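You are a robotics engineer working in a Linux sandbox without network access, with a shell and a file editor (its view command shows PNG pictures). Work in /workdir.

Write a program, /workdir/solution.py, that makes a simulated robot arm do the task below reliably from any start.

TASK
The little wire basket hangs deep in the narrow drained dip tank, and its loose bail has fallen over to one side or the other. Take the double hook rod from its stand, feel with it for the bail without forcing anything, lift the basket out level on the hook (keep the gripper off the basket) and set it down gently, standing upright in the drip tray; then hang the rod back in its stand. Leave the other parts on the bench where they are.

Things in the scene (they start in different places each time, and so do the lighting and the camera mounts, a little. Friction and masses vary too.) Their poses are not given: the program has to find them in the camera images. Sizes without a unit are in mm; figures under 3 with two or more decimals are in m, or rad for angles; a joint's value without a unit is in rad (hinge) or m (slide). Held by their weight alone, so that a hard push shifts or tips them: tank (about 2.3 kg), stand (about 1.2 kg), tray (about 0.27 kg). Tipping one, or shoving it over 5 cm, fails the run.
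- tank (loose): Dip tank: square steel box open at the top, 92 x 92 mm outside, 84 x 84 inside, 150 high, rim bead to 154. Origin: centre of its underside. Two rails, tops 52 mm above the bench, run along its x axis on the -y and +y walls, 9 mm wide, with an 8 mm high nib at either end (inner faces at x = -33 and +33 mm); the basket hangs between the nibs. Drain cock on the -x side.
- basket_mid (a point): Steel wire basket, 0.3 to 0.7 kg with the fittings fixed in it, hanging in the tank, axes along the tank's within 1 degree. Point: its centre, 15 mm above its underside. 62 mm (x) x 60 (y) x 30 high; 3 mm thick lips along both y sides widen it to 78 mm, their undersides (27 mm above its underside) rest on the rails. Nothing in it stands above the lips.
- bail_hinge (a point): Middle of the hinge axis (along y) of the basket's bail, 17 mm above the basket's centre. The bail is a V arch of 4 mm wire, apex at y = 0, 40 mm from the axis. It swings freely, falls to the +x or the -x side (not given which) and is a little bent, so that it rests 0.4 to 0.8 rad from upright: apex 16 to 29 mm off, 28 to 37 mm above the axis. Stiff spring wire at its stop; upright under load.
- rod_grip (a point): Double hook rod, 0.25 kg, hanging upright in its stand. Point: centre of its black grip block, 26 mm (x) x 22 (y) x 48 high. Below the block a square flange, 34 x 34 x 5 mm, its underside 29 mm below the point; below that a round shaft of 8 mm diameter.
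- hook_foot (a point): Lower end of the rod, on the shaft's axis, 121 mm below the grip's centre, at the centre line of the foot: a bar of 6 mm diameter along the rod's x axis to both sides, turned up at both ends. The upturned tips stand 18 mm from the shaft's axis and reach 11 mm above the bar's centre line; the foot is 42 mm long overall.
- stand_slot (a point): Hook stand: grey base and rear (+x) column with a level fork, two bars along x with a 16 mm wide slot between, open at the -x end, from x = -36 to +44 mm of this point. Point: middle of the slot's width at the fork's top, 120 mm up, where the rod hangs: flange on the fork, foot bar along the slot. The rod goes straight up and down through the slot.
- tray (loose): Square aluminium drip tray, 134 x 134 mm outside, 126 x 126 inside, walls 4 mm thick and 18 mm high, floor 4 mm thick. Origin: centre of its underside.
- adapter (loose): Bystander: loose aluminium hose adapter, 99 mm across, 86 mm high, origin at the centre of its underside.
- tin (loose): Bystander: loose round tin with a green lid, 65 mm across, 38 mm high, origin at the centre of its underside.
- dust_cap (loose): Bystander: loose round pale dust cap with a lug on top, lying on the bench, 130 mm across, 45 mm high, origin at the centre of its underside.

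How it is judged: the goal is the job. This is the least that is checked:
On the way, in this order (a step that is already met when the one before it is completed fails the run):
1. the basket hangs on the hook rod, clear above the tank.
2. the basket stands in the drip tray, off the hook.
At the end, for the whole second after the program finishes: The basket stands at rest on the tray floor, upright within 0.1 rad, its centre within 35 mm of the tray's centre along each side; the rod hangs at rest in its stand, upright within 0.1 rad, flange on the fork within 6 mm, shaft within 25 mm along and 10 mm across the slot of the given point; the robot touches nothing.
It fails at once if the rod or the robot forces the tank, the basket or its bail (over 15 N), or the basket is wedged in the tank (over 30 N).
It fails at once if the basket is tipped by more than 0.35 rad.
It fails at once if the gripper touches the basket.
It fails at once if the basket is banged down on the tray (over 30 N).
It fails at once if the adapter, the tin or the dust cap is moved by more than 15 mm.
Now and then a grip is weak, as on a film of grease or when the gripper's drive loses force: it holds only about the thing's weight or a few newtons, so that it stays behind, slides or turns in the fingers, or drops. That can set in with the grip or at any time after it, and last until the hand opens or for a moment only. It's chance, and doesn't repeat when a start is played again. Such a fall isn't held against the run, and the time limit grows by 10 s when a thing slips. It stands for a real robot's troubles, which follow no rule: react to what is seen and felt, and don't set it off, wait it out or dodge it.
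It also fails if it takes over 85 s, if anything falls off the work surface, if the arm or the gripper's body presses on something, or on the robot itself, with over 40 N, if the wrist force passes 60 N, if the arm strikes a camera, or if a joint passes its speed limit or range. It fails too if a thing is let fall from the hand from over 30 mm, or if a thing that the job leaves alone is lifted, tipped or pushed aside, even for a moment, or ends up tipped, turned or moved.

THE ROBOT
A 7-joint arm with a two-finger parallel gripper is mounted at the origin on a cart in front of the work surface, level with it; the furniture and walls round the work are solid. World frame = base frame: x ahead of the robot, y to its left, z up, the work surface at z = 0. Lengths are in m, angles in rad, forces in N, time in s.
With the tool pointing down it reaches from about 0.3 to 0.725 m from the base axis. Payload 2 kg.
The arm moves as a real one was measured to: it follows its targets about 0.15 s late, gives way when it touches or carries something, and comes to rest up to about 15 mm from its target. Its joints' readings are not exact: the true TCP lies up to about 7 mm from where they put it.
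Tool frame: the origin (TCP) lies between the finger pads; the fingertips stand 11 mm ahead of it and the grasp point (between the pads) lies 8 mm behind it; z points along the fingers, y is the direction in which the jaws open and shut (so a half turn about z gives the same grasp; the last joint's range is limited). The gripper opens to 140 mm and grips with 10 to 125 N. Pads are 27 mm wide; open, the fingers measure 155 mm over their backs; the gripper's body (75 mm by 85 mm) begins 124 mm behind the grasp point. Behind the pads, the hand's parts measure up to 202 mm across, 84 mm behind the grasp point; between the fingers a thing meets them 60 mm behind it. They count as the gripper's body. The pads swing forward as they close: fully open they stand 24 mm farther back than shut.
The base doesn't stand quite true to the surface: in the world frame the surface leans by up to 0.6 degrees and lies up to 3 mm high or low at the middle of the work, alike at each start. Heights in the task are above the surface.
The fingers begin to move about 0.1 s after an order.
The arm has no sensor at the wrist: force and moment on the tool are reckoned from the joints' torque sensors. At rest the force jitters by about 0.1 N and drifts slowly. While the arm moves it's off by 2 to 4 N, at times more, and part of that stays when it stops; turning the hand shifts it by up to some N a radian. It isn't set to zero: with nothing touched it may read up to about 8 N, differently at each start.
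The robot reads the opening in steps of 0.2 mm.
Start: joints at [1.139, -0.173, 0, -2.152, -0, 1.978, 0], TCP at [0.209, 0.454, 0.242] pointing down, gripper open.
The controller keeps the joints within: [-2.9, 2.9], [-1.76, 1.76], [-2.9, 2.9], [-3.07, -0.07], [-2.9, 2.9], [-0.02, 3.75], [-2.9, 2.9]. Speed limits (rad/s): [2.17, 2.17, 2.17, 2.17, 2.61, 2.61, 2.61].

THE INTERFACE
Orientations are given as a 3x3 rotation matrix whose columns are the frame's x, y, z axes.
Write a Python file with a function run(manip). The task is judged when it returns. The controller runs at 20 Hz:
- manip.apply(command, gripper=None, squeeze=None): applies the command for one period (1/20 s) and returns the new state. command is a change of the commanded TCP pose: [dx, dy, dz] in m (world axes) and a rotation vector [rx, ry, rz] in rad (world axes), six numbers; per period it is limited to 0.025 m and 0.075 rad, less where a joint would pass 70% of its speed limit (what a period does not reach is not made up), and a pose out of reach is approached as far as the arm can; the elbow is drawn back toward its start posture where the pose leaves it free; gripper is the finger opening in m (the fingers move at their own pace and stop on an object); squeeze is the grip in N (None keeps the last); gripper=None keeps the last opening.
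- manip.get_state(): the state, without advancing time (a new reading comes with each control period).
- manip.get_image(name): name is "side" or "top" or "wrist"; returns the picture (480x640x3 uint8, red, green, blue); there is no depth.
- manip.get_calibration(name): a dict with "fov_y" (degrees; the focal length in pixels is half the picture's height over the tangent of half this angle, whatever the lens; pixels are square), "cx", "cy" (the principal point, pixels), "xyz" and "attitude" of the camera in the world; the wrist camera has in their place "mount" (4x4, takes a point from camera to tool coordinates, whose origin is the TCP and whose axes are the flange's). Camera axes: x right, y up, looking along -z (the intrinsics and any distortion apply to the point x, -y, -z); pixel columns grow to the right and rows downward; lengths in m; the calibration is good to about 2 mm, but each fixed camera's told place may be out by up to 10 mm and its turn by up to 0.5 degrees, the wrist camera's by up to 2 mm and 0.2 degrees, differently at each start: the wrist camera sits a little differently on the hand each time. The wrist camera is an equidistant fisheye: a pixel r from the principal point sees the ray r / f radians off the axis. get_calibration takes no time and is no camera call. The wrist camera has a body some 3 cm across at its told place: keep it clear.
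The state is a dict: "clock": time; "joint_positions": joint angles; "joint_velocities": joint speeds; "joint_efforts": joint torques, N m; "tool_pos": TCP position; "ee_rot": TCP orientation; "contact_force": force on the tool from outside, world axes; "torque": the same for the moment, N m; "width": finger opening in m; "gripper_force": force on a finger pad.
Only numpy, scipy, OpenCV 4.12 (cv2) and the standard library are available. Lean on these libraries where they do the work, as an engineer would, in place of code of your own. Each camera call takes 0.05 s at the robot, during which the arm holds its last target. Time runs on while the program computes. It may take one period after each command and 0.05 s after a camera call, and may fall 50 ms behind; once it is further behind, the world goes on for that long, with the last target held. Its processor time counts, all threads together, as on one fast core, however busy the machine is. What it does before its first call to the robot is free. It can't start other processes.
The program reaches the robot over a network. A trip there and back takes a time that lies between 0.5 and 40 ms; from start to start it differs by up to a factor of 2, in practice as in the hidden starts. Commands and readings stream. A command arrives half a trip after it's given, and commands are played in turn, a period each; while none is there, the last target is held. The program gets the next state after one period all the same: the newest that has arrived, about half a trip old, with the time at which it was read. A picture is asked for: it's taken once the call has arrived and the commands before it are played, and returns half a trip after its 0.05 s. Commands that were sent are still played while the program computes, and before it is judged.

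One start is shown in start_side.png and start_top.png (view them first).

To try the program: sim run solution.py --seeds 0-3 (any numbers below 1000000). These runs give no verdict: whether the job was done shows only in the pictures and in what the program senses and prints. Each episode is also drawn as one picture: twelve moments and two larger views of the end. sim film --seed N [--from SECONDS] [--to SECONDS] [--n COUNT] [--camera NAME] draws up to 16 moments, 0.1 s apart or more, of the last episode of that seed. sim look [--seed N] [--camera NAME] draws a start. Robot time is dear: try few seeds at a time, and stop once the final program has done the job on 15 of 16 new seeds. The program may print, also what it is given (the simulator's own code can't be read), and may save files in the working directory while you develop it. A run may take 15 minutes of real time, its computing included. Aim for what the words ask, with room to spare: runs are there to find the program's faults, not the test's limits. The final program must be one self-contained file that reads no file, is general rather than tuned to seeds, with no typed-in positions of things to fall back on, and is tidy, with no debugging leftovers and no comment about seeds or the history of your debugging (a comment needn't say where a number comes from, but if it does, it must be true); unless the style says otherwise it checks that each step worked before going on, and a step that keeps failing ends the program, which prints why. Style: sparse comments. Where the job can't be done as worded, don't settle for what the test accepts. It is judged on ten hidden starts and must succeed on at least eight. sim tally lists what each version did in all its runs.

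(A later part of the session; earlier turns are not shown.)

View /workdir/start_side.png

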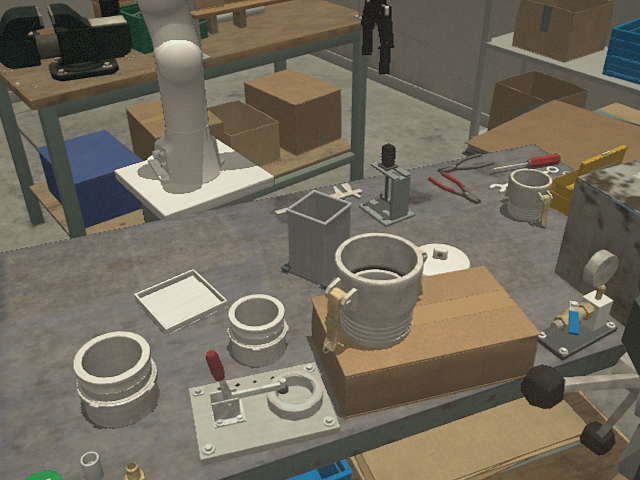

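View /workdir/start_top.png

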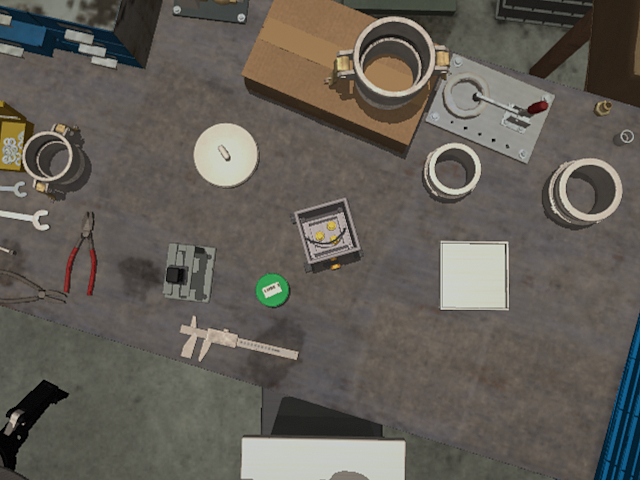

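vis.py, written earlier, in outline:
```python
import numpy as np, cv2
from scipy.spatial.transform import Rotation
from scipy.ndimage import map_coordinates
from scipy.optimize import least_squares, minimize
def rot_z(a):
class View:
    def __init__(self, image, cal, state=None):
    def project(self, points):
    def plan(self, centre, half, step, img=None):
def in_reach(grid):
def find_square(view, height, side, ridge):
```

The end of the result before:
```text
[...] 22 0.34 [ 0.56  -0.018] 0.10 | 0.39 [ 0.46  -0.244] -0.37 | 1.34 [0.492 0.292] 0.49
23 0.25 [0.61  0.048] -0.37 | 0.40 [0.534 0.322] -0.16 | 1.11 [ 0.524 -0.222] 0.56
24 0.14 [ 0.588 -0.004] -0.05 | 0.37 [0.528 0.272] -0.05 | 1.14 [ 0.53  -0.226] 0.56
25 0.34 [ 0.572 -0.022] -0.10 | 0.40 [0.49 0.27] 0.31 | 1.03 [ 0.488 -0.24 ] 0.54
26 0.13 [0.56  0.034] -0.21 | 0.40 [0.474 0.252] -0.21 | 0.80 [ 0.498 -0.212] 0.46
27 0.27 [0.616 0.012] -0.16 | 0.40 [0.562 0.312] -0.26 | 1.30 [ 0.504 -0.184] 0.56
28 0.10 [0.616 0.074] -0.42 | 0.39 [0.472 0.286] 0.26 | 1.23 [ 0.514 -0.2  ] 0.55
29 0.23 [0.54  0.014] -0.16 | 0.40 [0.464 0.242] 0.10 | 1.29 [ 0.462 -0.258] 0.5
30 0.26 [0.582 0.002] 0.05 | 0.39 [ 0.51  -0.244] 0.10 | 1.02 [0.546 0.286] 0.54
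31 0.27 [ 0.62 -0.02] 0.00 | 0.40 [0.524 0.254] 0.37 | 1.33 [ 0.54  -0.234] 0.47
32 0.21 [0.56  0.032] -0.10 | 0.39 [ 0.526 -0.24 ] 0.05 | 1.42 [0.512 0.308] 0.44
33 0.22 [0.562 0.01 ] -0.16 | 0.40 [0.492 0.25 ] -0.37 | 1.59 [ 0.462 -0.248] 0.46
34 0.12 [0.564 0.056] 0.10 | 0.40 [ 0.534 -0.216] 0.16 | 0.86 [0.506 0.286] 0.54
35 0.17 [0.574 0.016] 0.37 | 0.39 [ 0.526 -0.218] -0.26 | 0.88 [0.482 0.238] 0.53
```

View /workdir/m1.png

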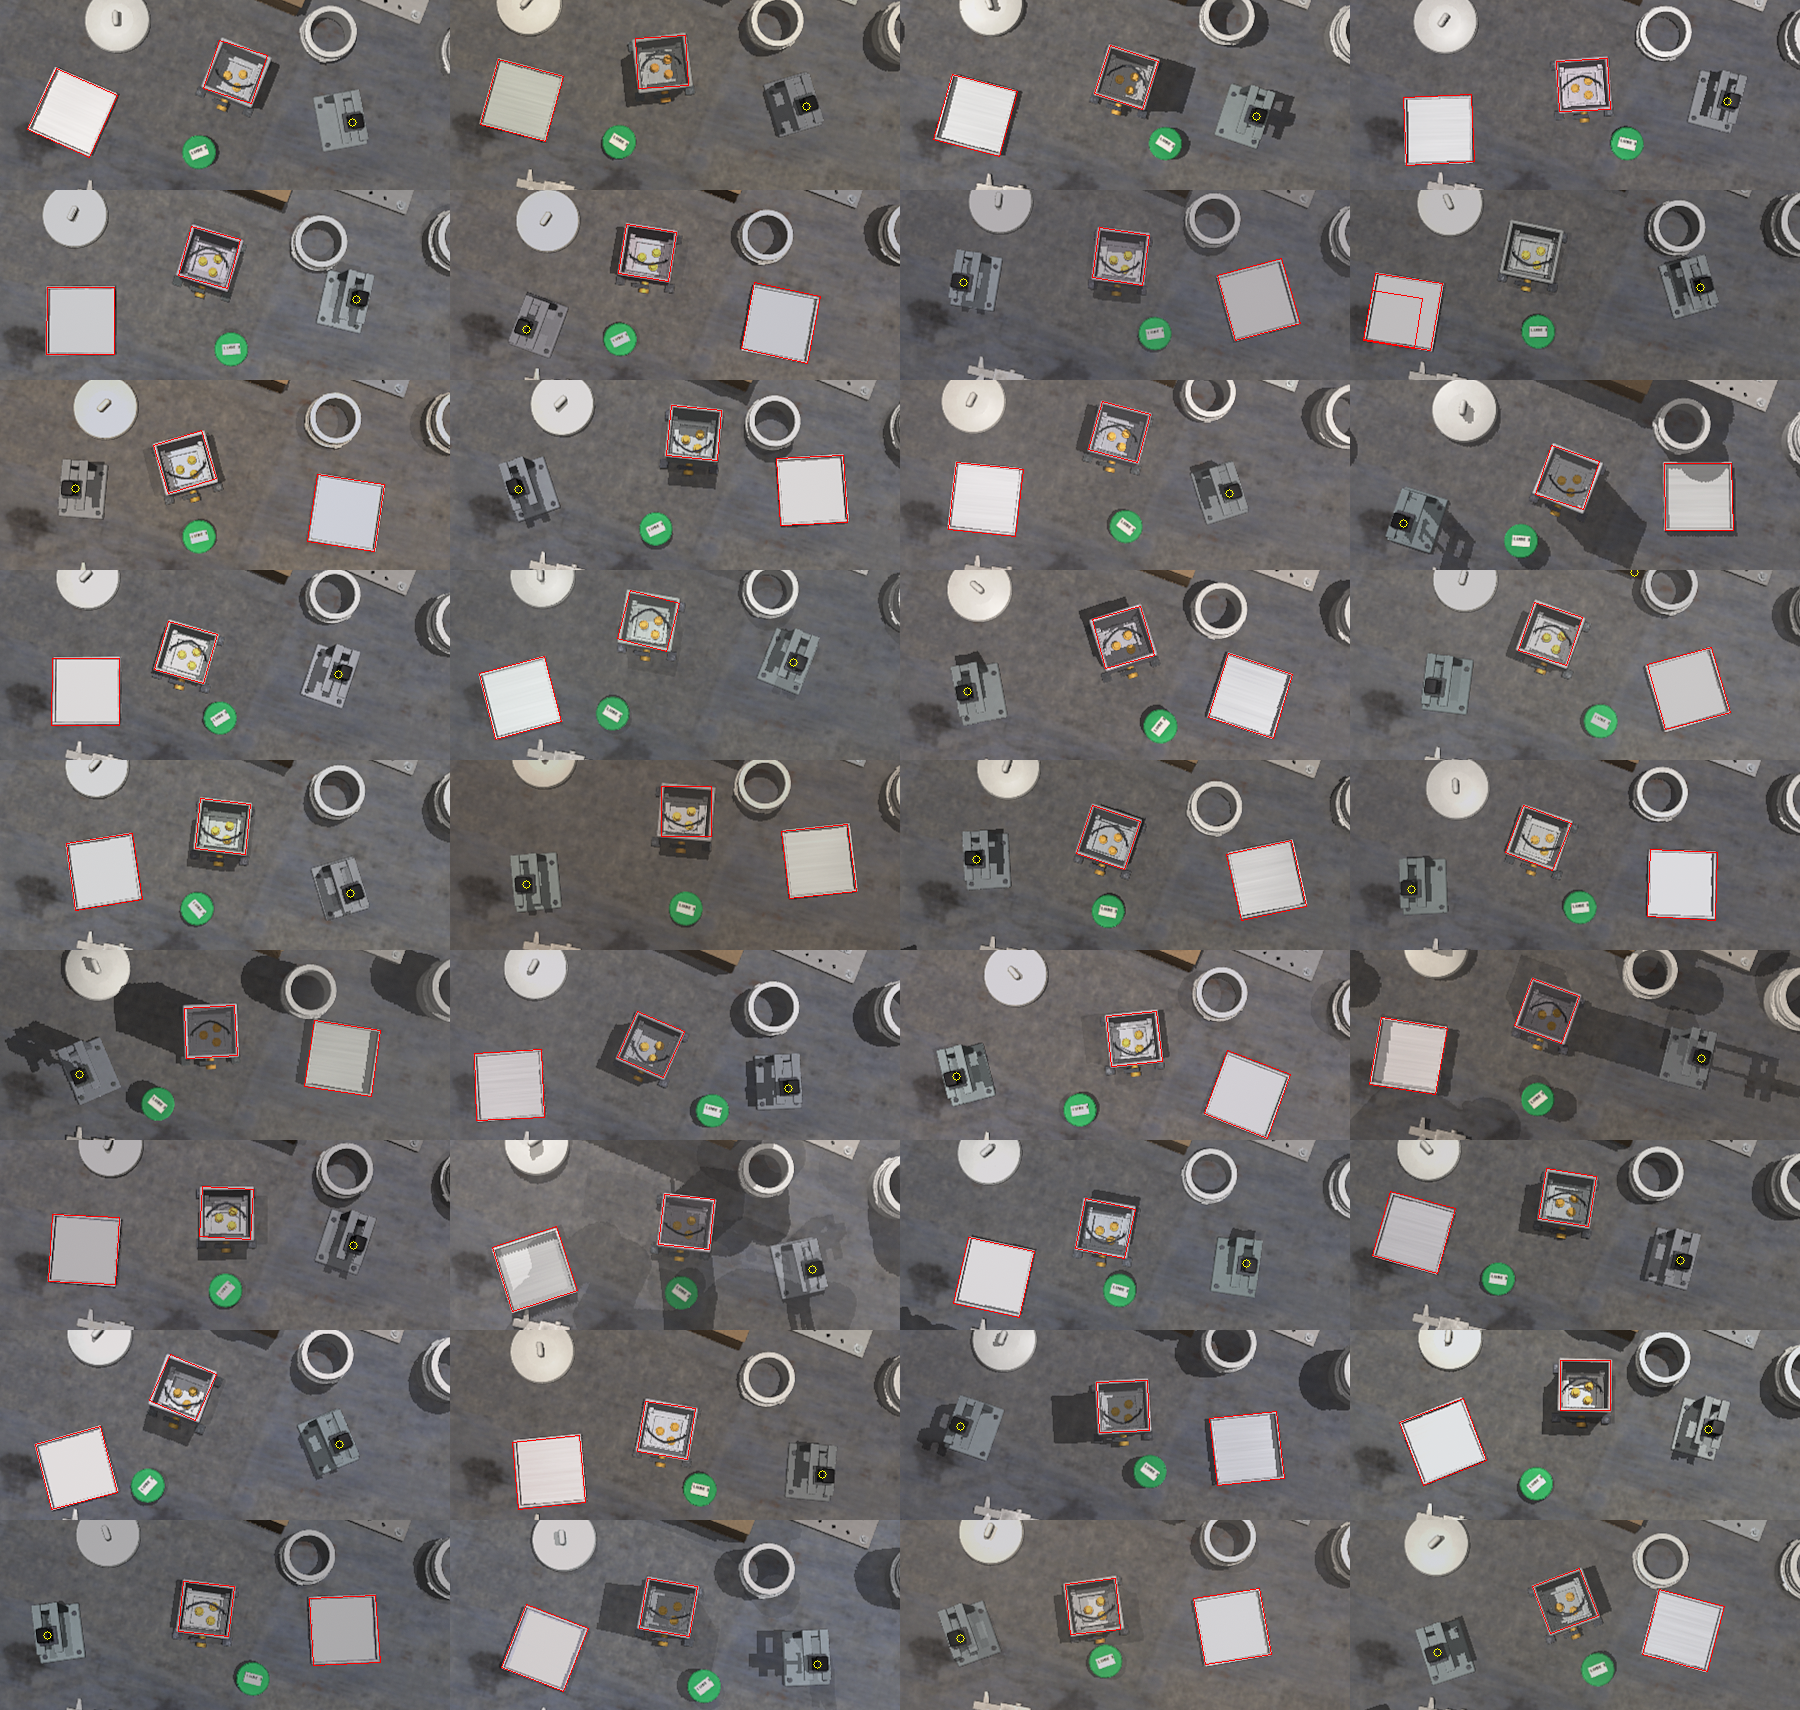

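```bash
cd /workdir; cat vis.py > p1.py; cat >> p1.py <<'E'
import pickle
DOWN=np.diag([1.,-1,-1])
def run(m):
    cal={n:m.get_calibration(n) for n in ('top','side','wrist')}
    s=m.get_state(); top=m.get_image('top'); v=View(top,cal['top'])
    tank=find_square(v,.154,.092,True); tray=find_square(v,.018,.132,False); blk=find_block(v,s['tool_pos'])
    log=[];pics=[]
    P=[s['tool_pos'].copy(),s['ee_rot'].copy()]
    def step(p,R):
        st=m.apply(np.r_[p-P[0],Rotation.from_matrix(R@P[1].T).as_rotvec()]); P[0],P[1]=p,R
        log.append((p,R,st))
    def go(p,yaw,T,hold=10):
        p0,R0=P; p=np.array(p); rv=Rotation.from_matrix(rot_z(yaw)@DOWN@R0.T).as_rotvec(); n=int(T*20)
        for i in range(1,n+1):
            u=i/n;u=u*u*(3-2*u); step(p0+u*(p-p0),Rotation.from_rotvec(rv*u).as_matrix()@R0)
        for i in range(hold): step(*P)
    def pic(n):
        pics.append((n,m.get_image('wrist'),m.get_state()))
    go([*(tray[1][:2]+[.04,0]),.28],0,2.); pic('tray')
    t=tank[1];y=tank[2];ex=rot_z(y)[:,0]
    go(t+ex*.06+[0,0,.1],y,1.8); pic('tank')
    go(t+ex*.06+[0,0,.04],y,.8); pic('tank2')
    go(t+[0,0,.13],y,1); pic('tank3')
    b=blk[1]
    go(b+[.05,0,.09],0,1.6); pic('st1')
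    go(b+[0,0,.06],0,1); pic('st2')
    go(b+[-.05,0,.06],0,1); pic('st3')
    for d in np.eye(3):
        p=P[0].copy()
        for i in range(30): step(p+d*.0005*(i+1),P[1])
        for i in range(30): step(p+d*.0005*(29-i),P[1])
    pickle.dump((cal,top,tank,tray,blk,log,pics),open('d/e1.pkl','wb'))
E
sim run p1.py --seeds 0
cat > plot.py <<'E'
import cv2,numpy as np
def plot(panels,fn,W=1800,H=230):
    out=[]
    for name,t,Y in panels:
        Y=np.asarray(Y,float).reshape(len(t),-1); im=np.full((H,W,3),255,np.uint8); lo,hi=np.nanmin(Y),np.nanmax(Y)+1e-9
        X=lambda t_:(60+(t_-t[0])/(t[-1]-t[0])*(W-70)); Yp=lambda y:(H-15-(y-lo)/(hi-lo)*(H-30))
        for s in np.arange(np.ceil(t[0]),t[-1],1 if t[-1]-t[0]<45 else 2):
            cv2.line(im,(int(X(s)),0),(int(X(s)),H),(230,)*3); cv2.putText(im,'%d'%s,(int(X(s)),H-2),0,.4,(0,0,0))
        st=10**np.floor(np.log10((hi-lo)/2.5)); st*=2 if (hi-lo)/st>12 else 1
        for y in np.arange(np.ceil(lo/st)*st,hi,st):
            cv2.line(im,(60,int(Yp(y))),(W,int(Yp(y))),(220,)*3); cv2.putText(im,'%.3g'%y,(2,int(Yp(y))+4),0,.4,(0,0,0))
        for k in range(Y.shape[1]):
            cv2.polylines(im,[np.c_[X(t),Yp(Y[:,k])].astype(np.int32)],False,[(0,0,255),(0,160,0),(255,0,0),(0,0,0),(200,0,200),(0,160,200),(160,160,0)][k],1,cv2.LINE_AA)
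        cv2.putText(im,name,(70,14),0,.5,(0,0,0)); im[-1]=0; out.append(im)
    cv2.imwrite(fn,np.vstack(out))
E
cat > t2.py <<'E'
from vis import *; from plot import *; import pickle
cal,top,tank,tray,blk,log,pics=pickle.load(open('d/e1.pkl','rb'))
I=[p[1][...,::-1] for p in pics]; I+= [I[0]*0]*(9-len(I))
cv2.imwrite('m1.png',np.vstack([np.hstack(I[i:i+3]) for i in (0,3,6)]))
t=np.array([l[2]['clock'] for l in log]); C=np.array([l[0] for l in log]); M=np.array([l[2]['tool_pos'] for l in log])
E=np.array([Rotation.from_matrix(l[2]['ee_rot']@l[1].T).as_rotvec() for l in log])
F=np.array([l[2]['contact_force'] for l in log])
plot([('cmd',t,C),('err mm',t,np.clip((M-C)*1e3,-20,20)),('rot err deg',t,np.clip(np.degrees(E),-3,3)),('F',t,F),('ramp',t[-190:],np.c_[M[-190:]-M[-190],C[-190:]-C[-190]]*1e3)],'m2.png')
E
python3 t2.py
```

View /workdir/m1.png

View /workdir/m2.png

```text
seed 0: ran (23.84 s, 0.3 s of it while the program computed)
  peaks (forces smoothed over 0.04 s; joint_speed as a share of its limit): {'wrist_N': 1.39, 'joint_speed': 0.26}
seed 0 drawn, picture: /workdir/pics/film_2_0.png
1 run
```

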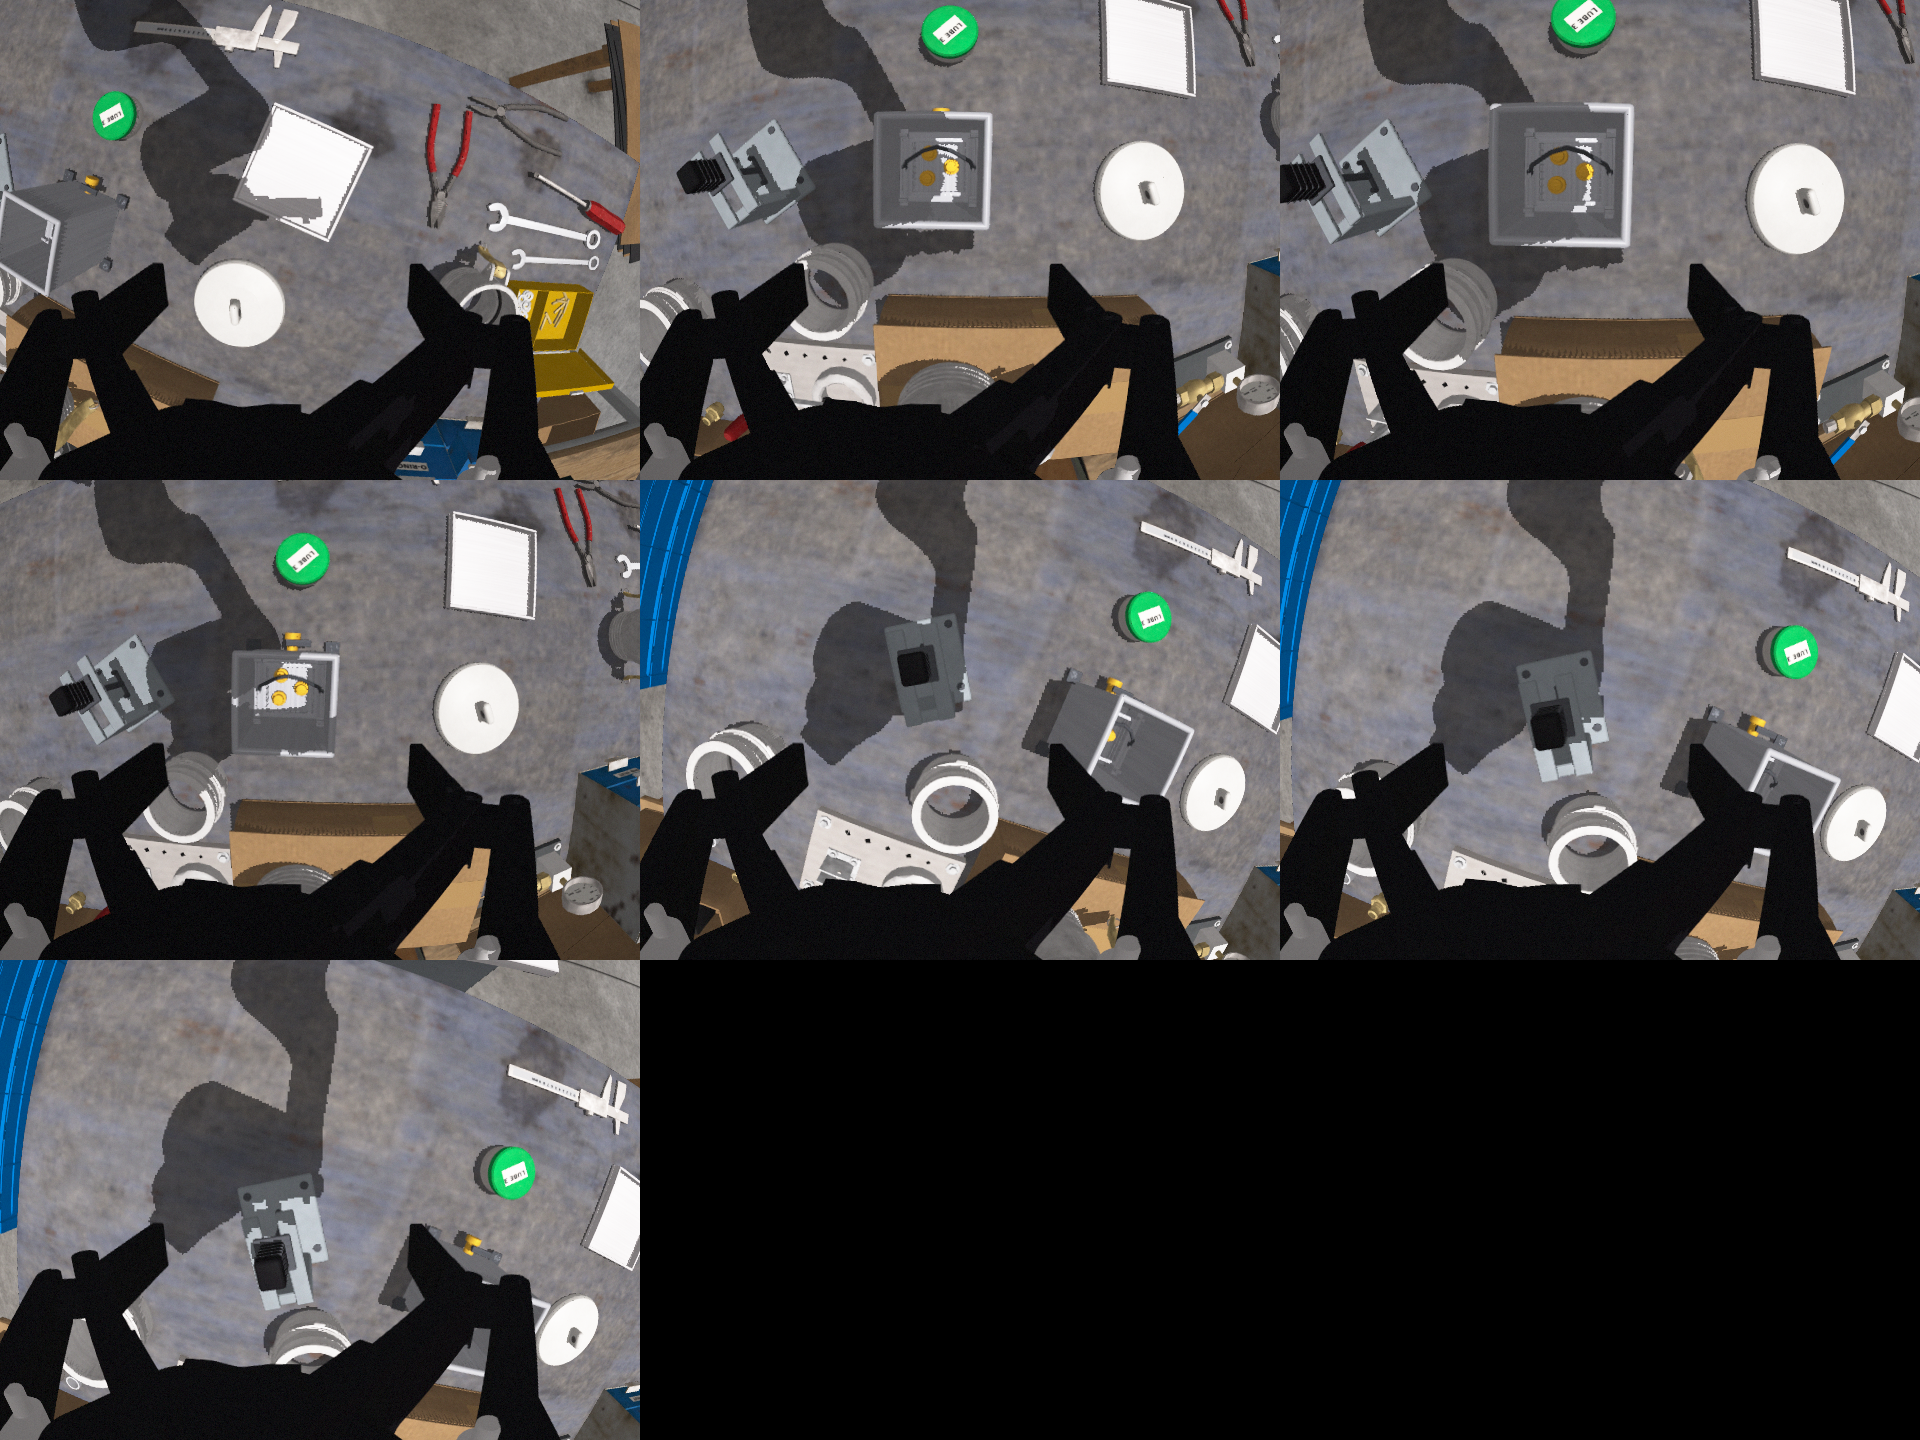

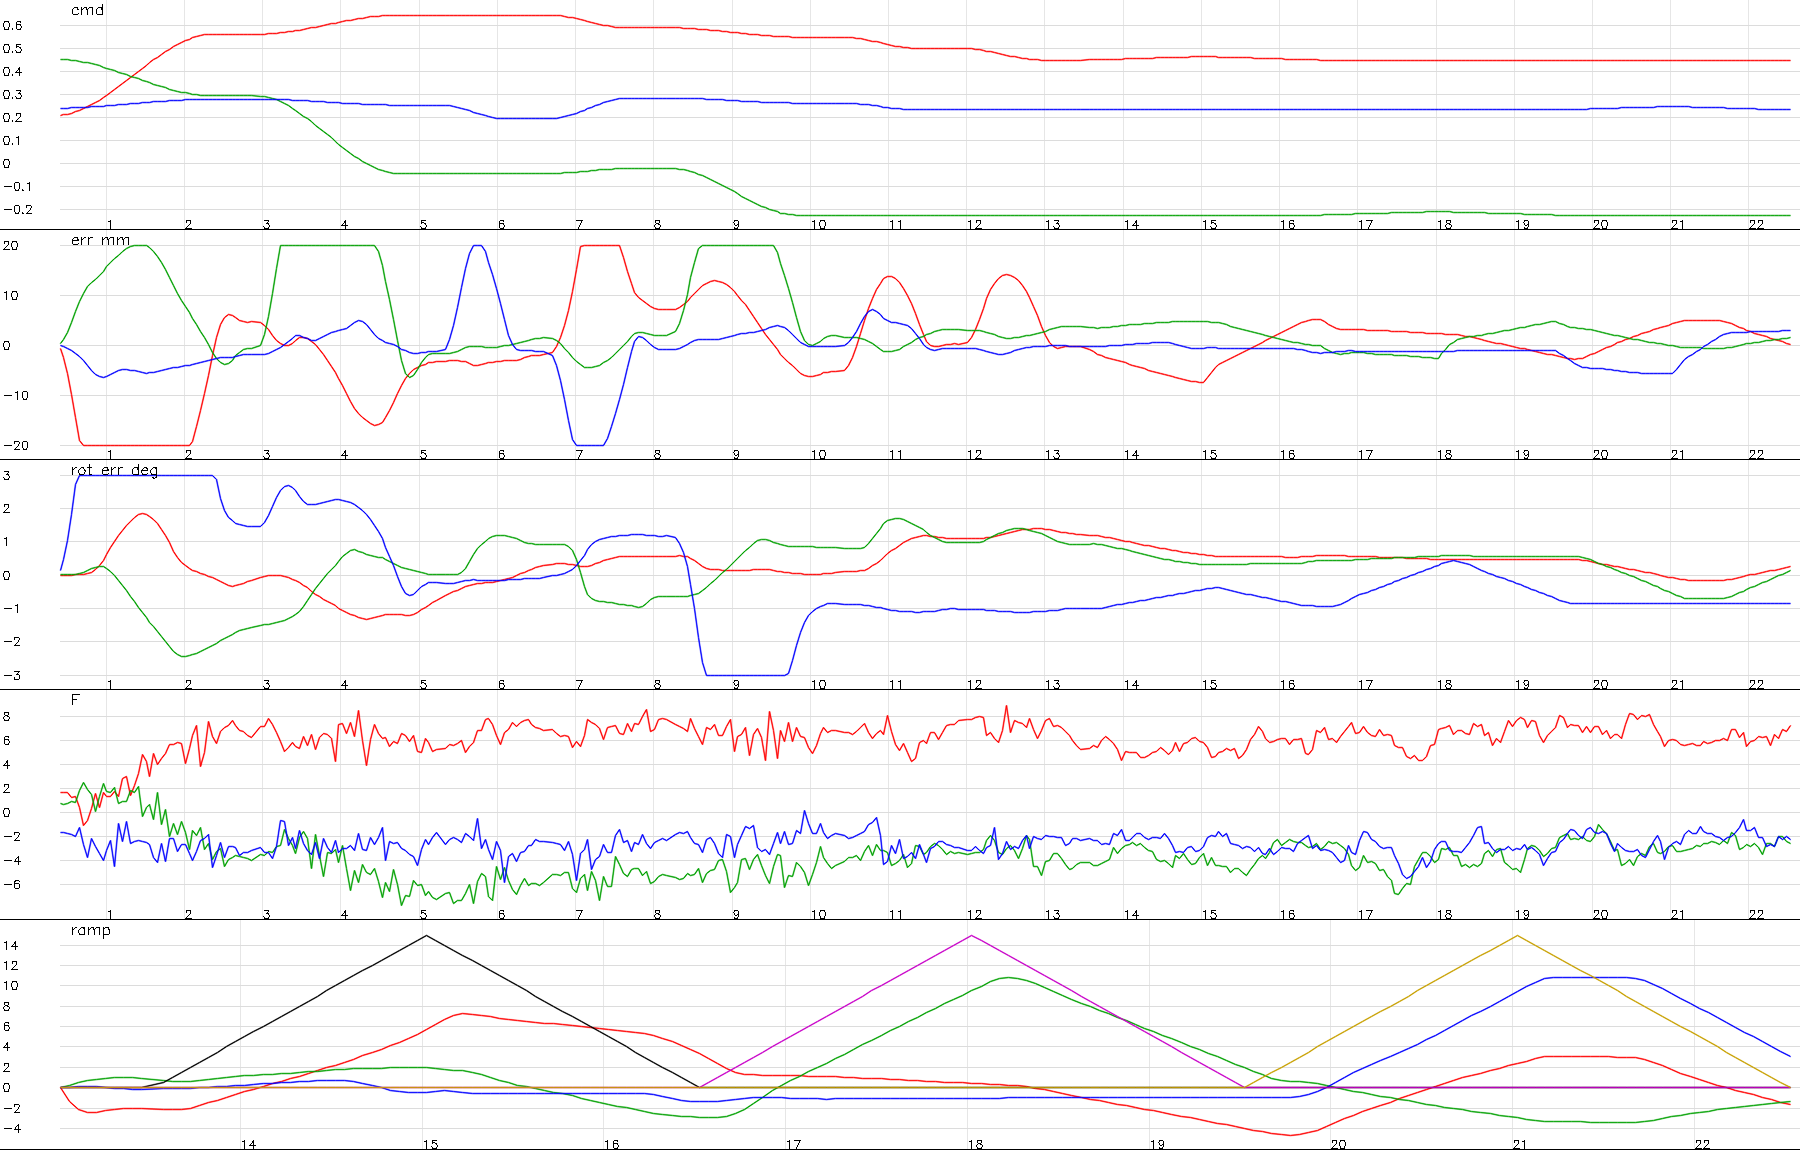

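```bash
cd /workdir; cat > t3.py <<'E'
from vis import *; import pickle
cal,top,tank,tray,blk,log,pics=pickle.load(open('d/e1.pkl','rb'))
def crop(i,x,y,h=80,k=4):
    im=pics[i][1][y-h:y+h,x-h:x+h,::-1]; im=(255*(im/255.)**.6).astype(np.uint8)
    return cv2.resize(im,None,fx=k,fy=k,interpolation=cv2.INTER_CUBIC)
cv2.imwrite('m1.png',np.vstack([np.hstack([crop(2,280,175),crop(3,285,215),crop(1,105,180)]),np.hstack([crop(4,285,190),crop(5,280,235),crop(6,280,280)])]))
E
python3 t3.py
```

View /workdir/m1.png

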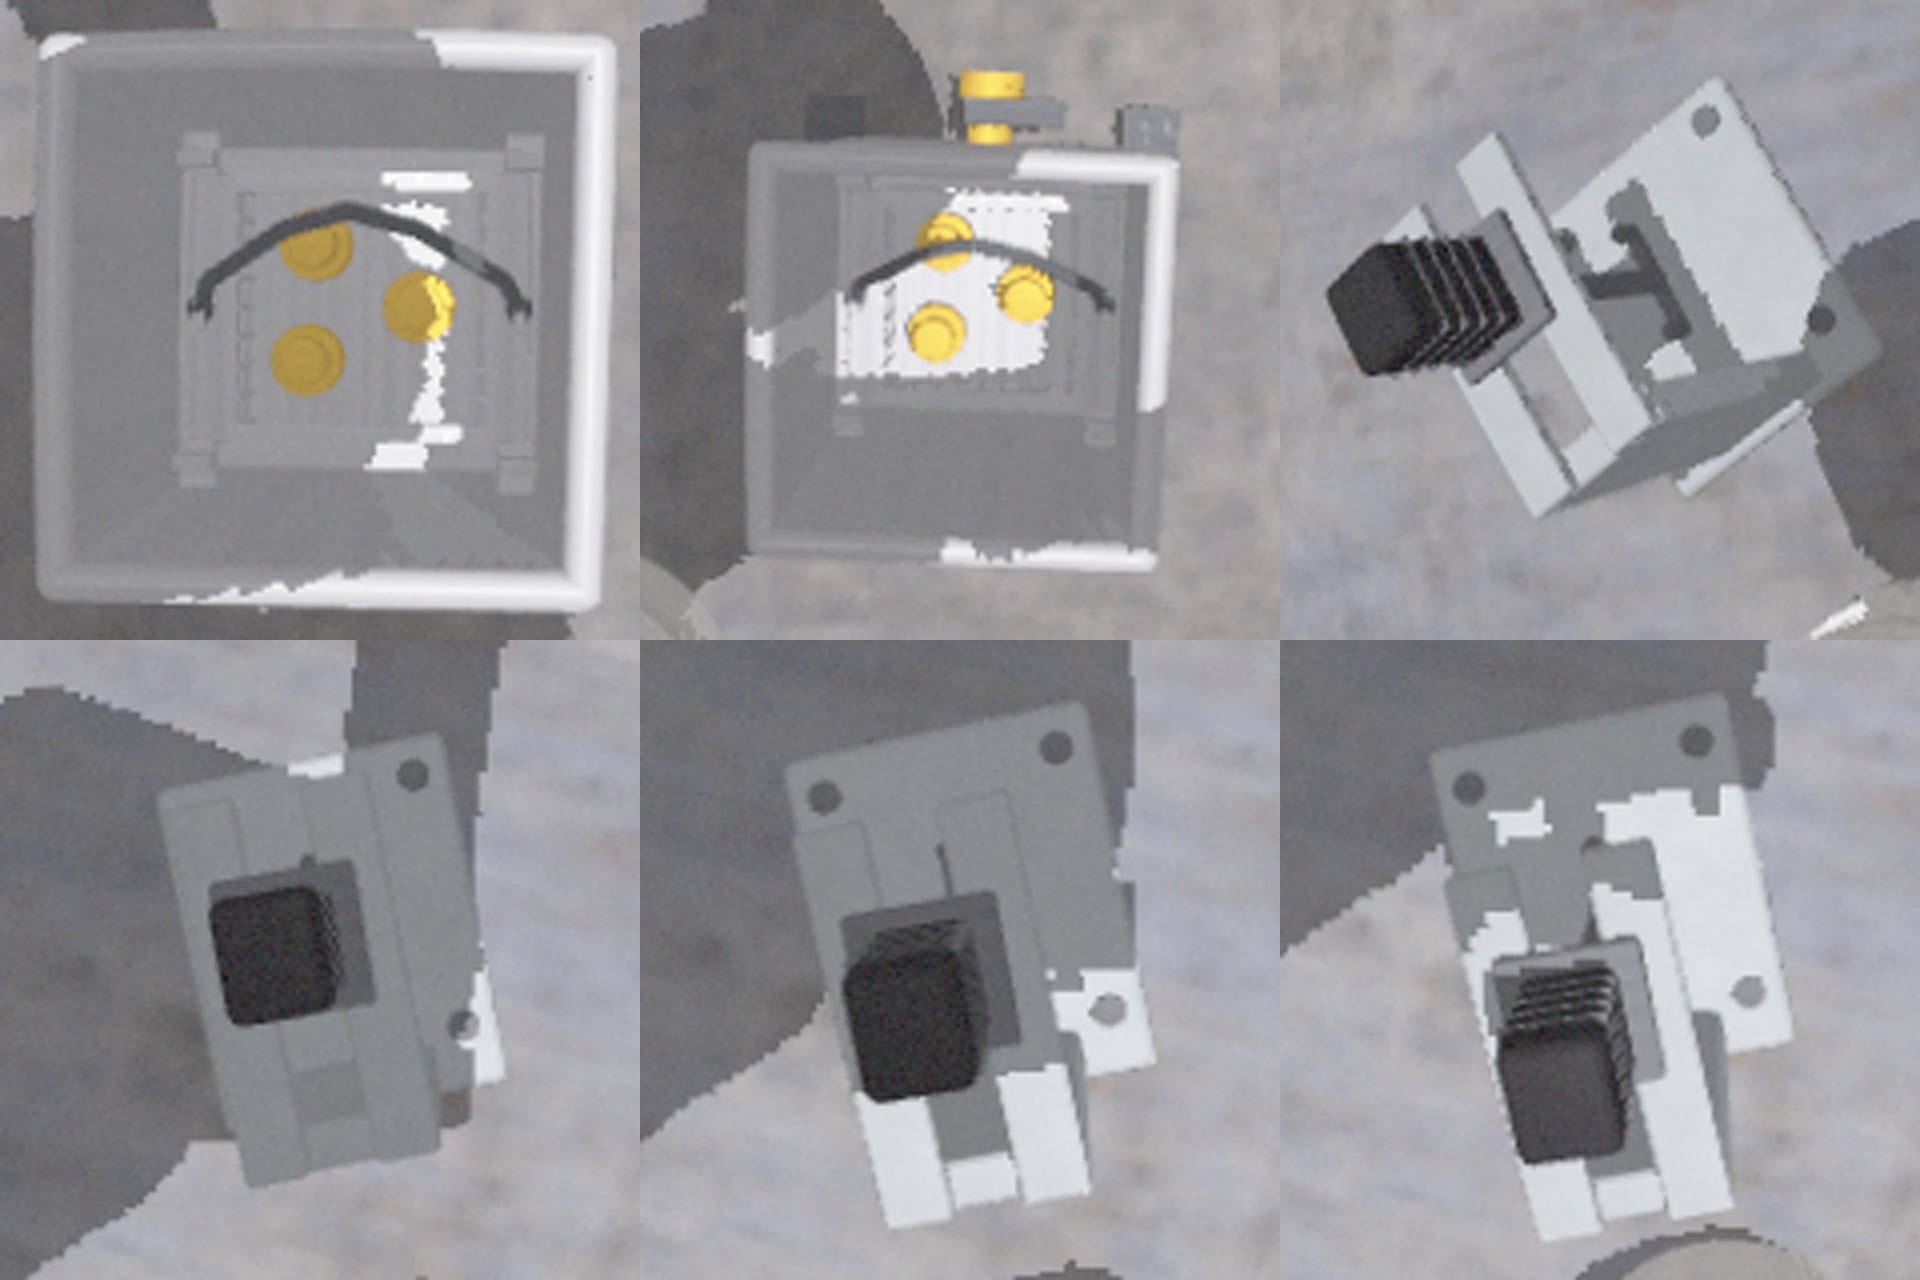

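```bash
cd /workdir; cat > t4.py <<'E'
from vis import *; import pickle
cal,top,tank,tray,blk,log,pics=pickle.load(open('d/e1.pkl','rb'))
V=[View(p[1],cal['wrist'],p[2]) for p in pics]
def rect(v,c,yaw,half=.07,step=.00025):
    k=np.arange(-half,half,step); g=np.stack(np.meshgrid(k,k,[0.],indexing='ij'),-1)[:,:,0]@rot_z(yaw).T+c
    im=cv2.remap(v.rgb[...,::-1],v.project(g).astype(np.float32),None,cv2.INTER_CUBIC); im=(255*(im/255.)**.6).astype(np.uint8)
    o=im.copy()
    for a in np.arange(-half,half,.01):
        i=int(round((a+half)/step)); col=(0,0,255) if abs(a)<1e-6 else (0,255,0); o[i]=col;o[:,i]=col
    return cv2.addWeighted(im,.8,o,.2,0)
def ray(v,uv):
    d=(np.array(uv)-v.c)/v.f; r=np.hypot(*d); return v.rot@np.r_[d/r*np.sin(r),np.cos(r)]
def tri(obs):
    A=np.zeros((3,3));b=np.zeros(3)
    for i,uv in obs:
        d=ray(V[i],uv);P=np.eye(3)-np.outer(d,d);A+=P;b+=P@V[i].pos
    p=np.linalg.solve(A,b); return p.round(4),[np.round(V[i].project(p)-uv,1) for i,uv in obs]
c=lambda x,y,cx,cy:(cx-80+(x%640+.5)/4-.5,cy-80+(y%640+.5)/4-.5)
print('bolt',tri([(4,c(412,775,285,190)),(5,c(1056,747,280,235)),(6,c(1696,741,280,280)),(1,c(1705,121,105,180))]))
print('bolt',tri([(4,c(464,1024,285,190)),(5,c(1108,1009,280,235)),(6,c(1748,992,280,280)),(1,c(1822,319,105,180))]))
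print('bolt',tri([(5,c(824,797,280,235)),(6,c(1468,788,280,280))]))
print('flange',tri([(4,c(354,858,285,190)),(5,c(996,890,280,235)),(6,c(1640,937,280,280)),(1,c(1503,210,105,180))]))
print('fork',tri([(4,c(440,1148,285,190)),(5,c(1090,1192,280,235)),(6,c(1732,1205,280,280)),(1,c(1538,516,105,180))]))
print('fork',tri([(4,c(367,769,285,190)),(5,c(1008,790,280,235)),(6,c(1654,839,280,280)),(1,c(1495,132,105,180))]))
print(blk,tank)
b=np.array([.497,-.229,0]);y=.19
t=np.array([.588,-.022,0])
cv2.imwrite('m1.png',np.vstack([np.hstack([rect(V[4],b+[0,0,z],y) for z in(.173,.12,.008)]),np.hstack([rect(V[2],t+[0,0,.15],tank[2]),rect(V[2],t+[0,0,.055],tank[2]),rect(V[3],t+[0,0,.15],tank[2])])]))
E
python3 t4.py
```

View /workdir/m1.png

```text
bolt (array([ 0.4557, -0.2145,  0.0112]), [array([0.3, 0. ]), array([-0.5,  0.3]), array([-0.3,  0.3]), array([ 0.2, -0.7])])
bolt (array([ 0.5325, -0.2007,  0.0102]), [array([-0.3,  0.3]), array([-0.1,  0.3]), array([-0. ,  0.1]), array([ 0.1, -0.7])])
bolt (array([ 0.4677, -0.2814,  0.0113]), [array([-0.2,  0. ]), array([ 0.2, -0. ])])
flange (array([ 0.4803, -0.2247,  0.1249]), [array([-0. ,  0.4]), array([-0.6,  0.5]), array([-0.3,  0.4]), array([ 0.3, -1.3])])
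fork (array([ 0.5435, -0.2096,  0.1558]), [array([-4.6,  1.9]), array([-4.9,  7.5]), array([-4.4, 13.4]), array([  6.5, -23.4])])
fork (array([ 0.4593, -0.2215,  0.1214]), [array([ 0.1, -0. ]), array([-0.3,  0.5]), array([-0.8,  0.7]), array([ 0.4, -1.2])])
(1.335084080696106, array([ 0.5  , -0.224,  0.173])) (0.2382204830646515, array([ 0.59 , -0.022,  0.154]), np.float64(-0.3665191429188092))
Traceback (most recent call last):
  File "/workdir/t4.py", line 28, in <module>
    cv2.imwrite('m1.png',np.vstack([np.hstack([rect(V[4],b+[0,0,z],y) for z in(.173,.12,.008)]),np.hstack([rect(V[2],t+[0,0,.15],tank[2]),rect(V[2],t+[0,0,.055],tank[2]),rect(V[3],t+[0,0,.15],tank[2])])]))
                                               ~~~~^^^^^^^^^^^^^^^^^^
  File "/workdir/t4.py", line 9, in rect
    i=int(round((a+half)/step)); col=(0,0,255) if abs(a)<1e-6 else (0,255,0); o[i]=col;o[:,i]=col
                                                                              ~^^^
IndexError: index 560 is out of bounds for axis 0 with size 560
```

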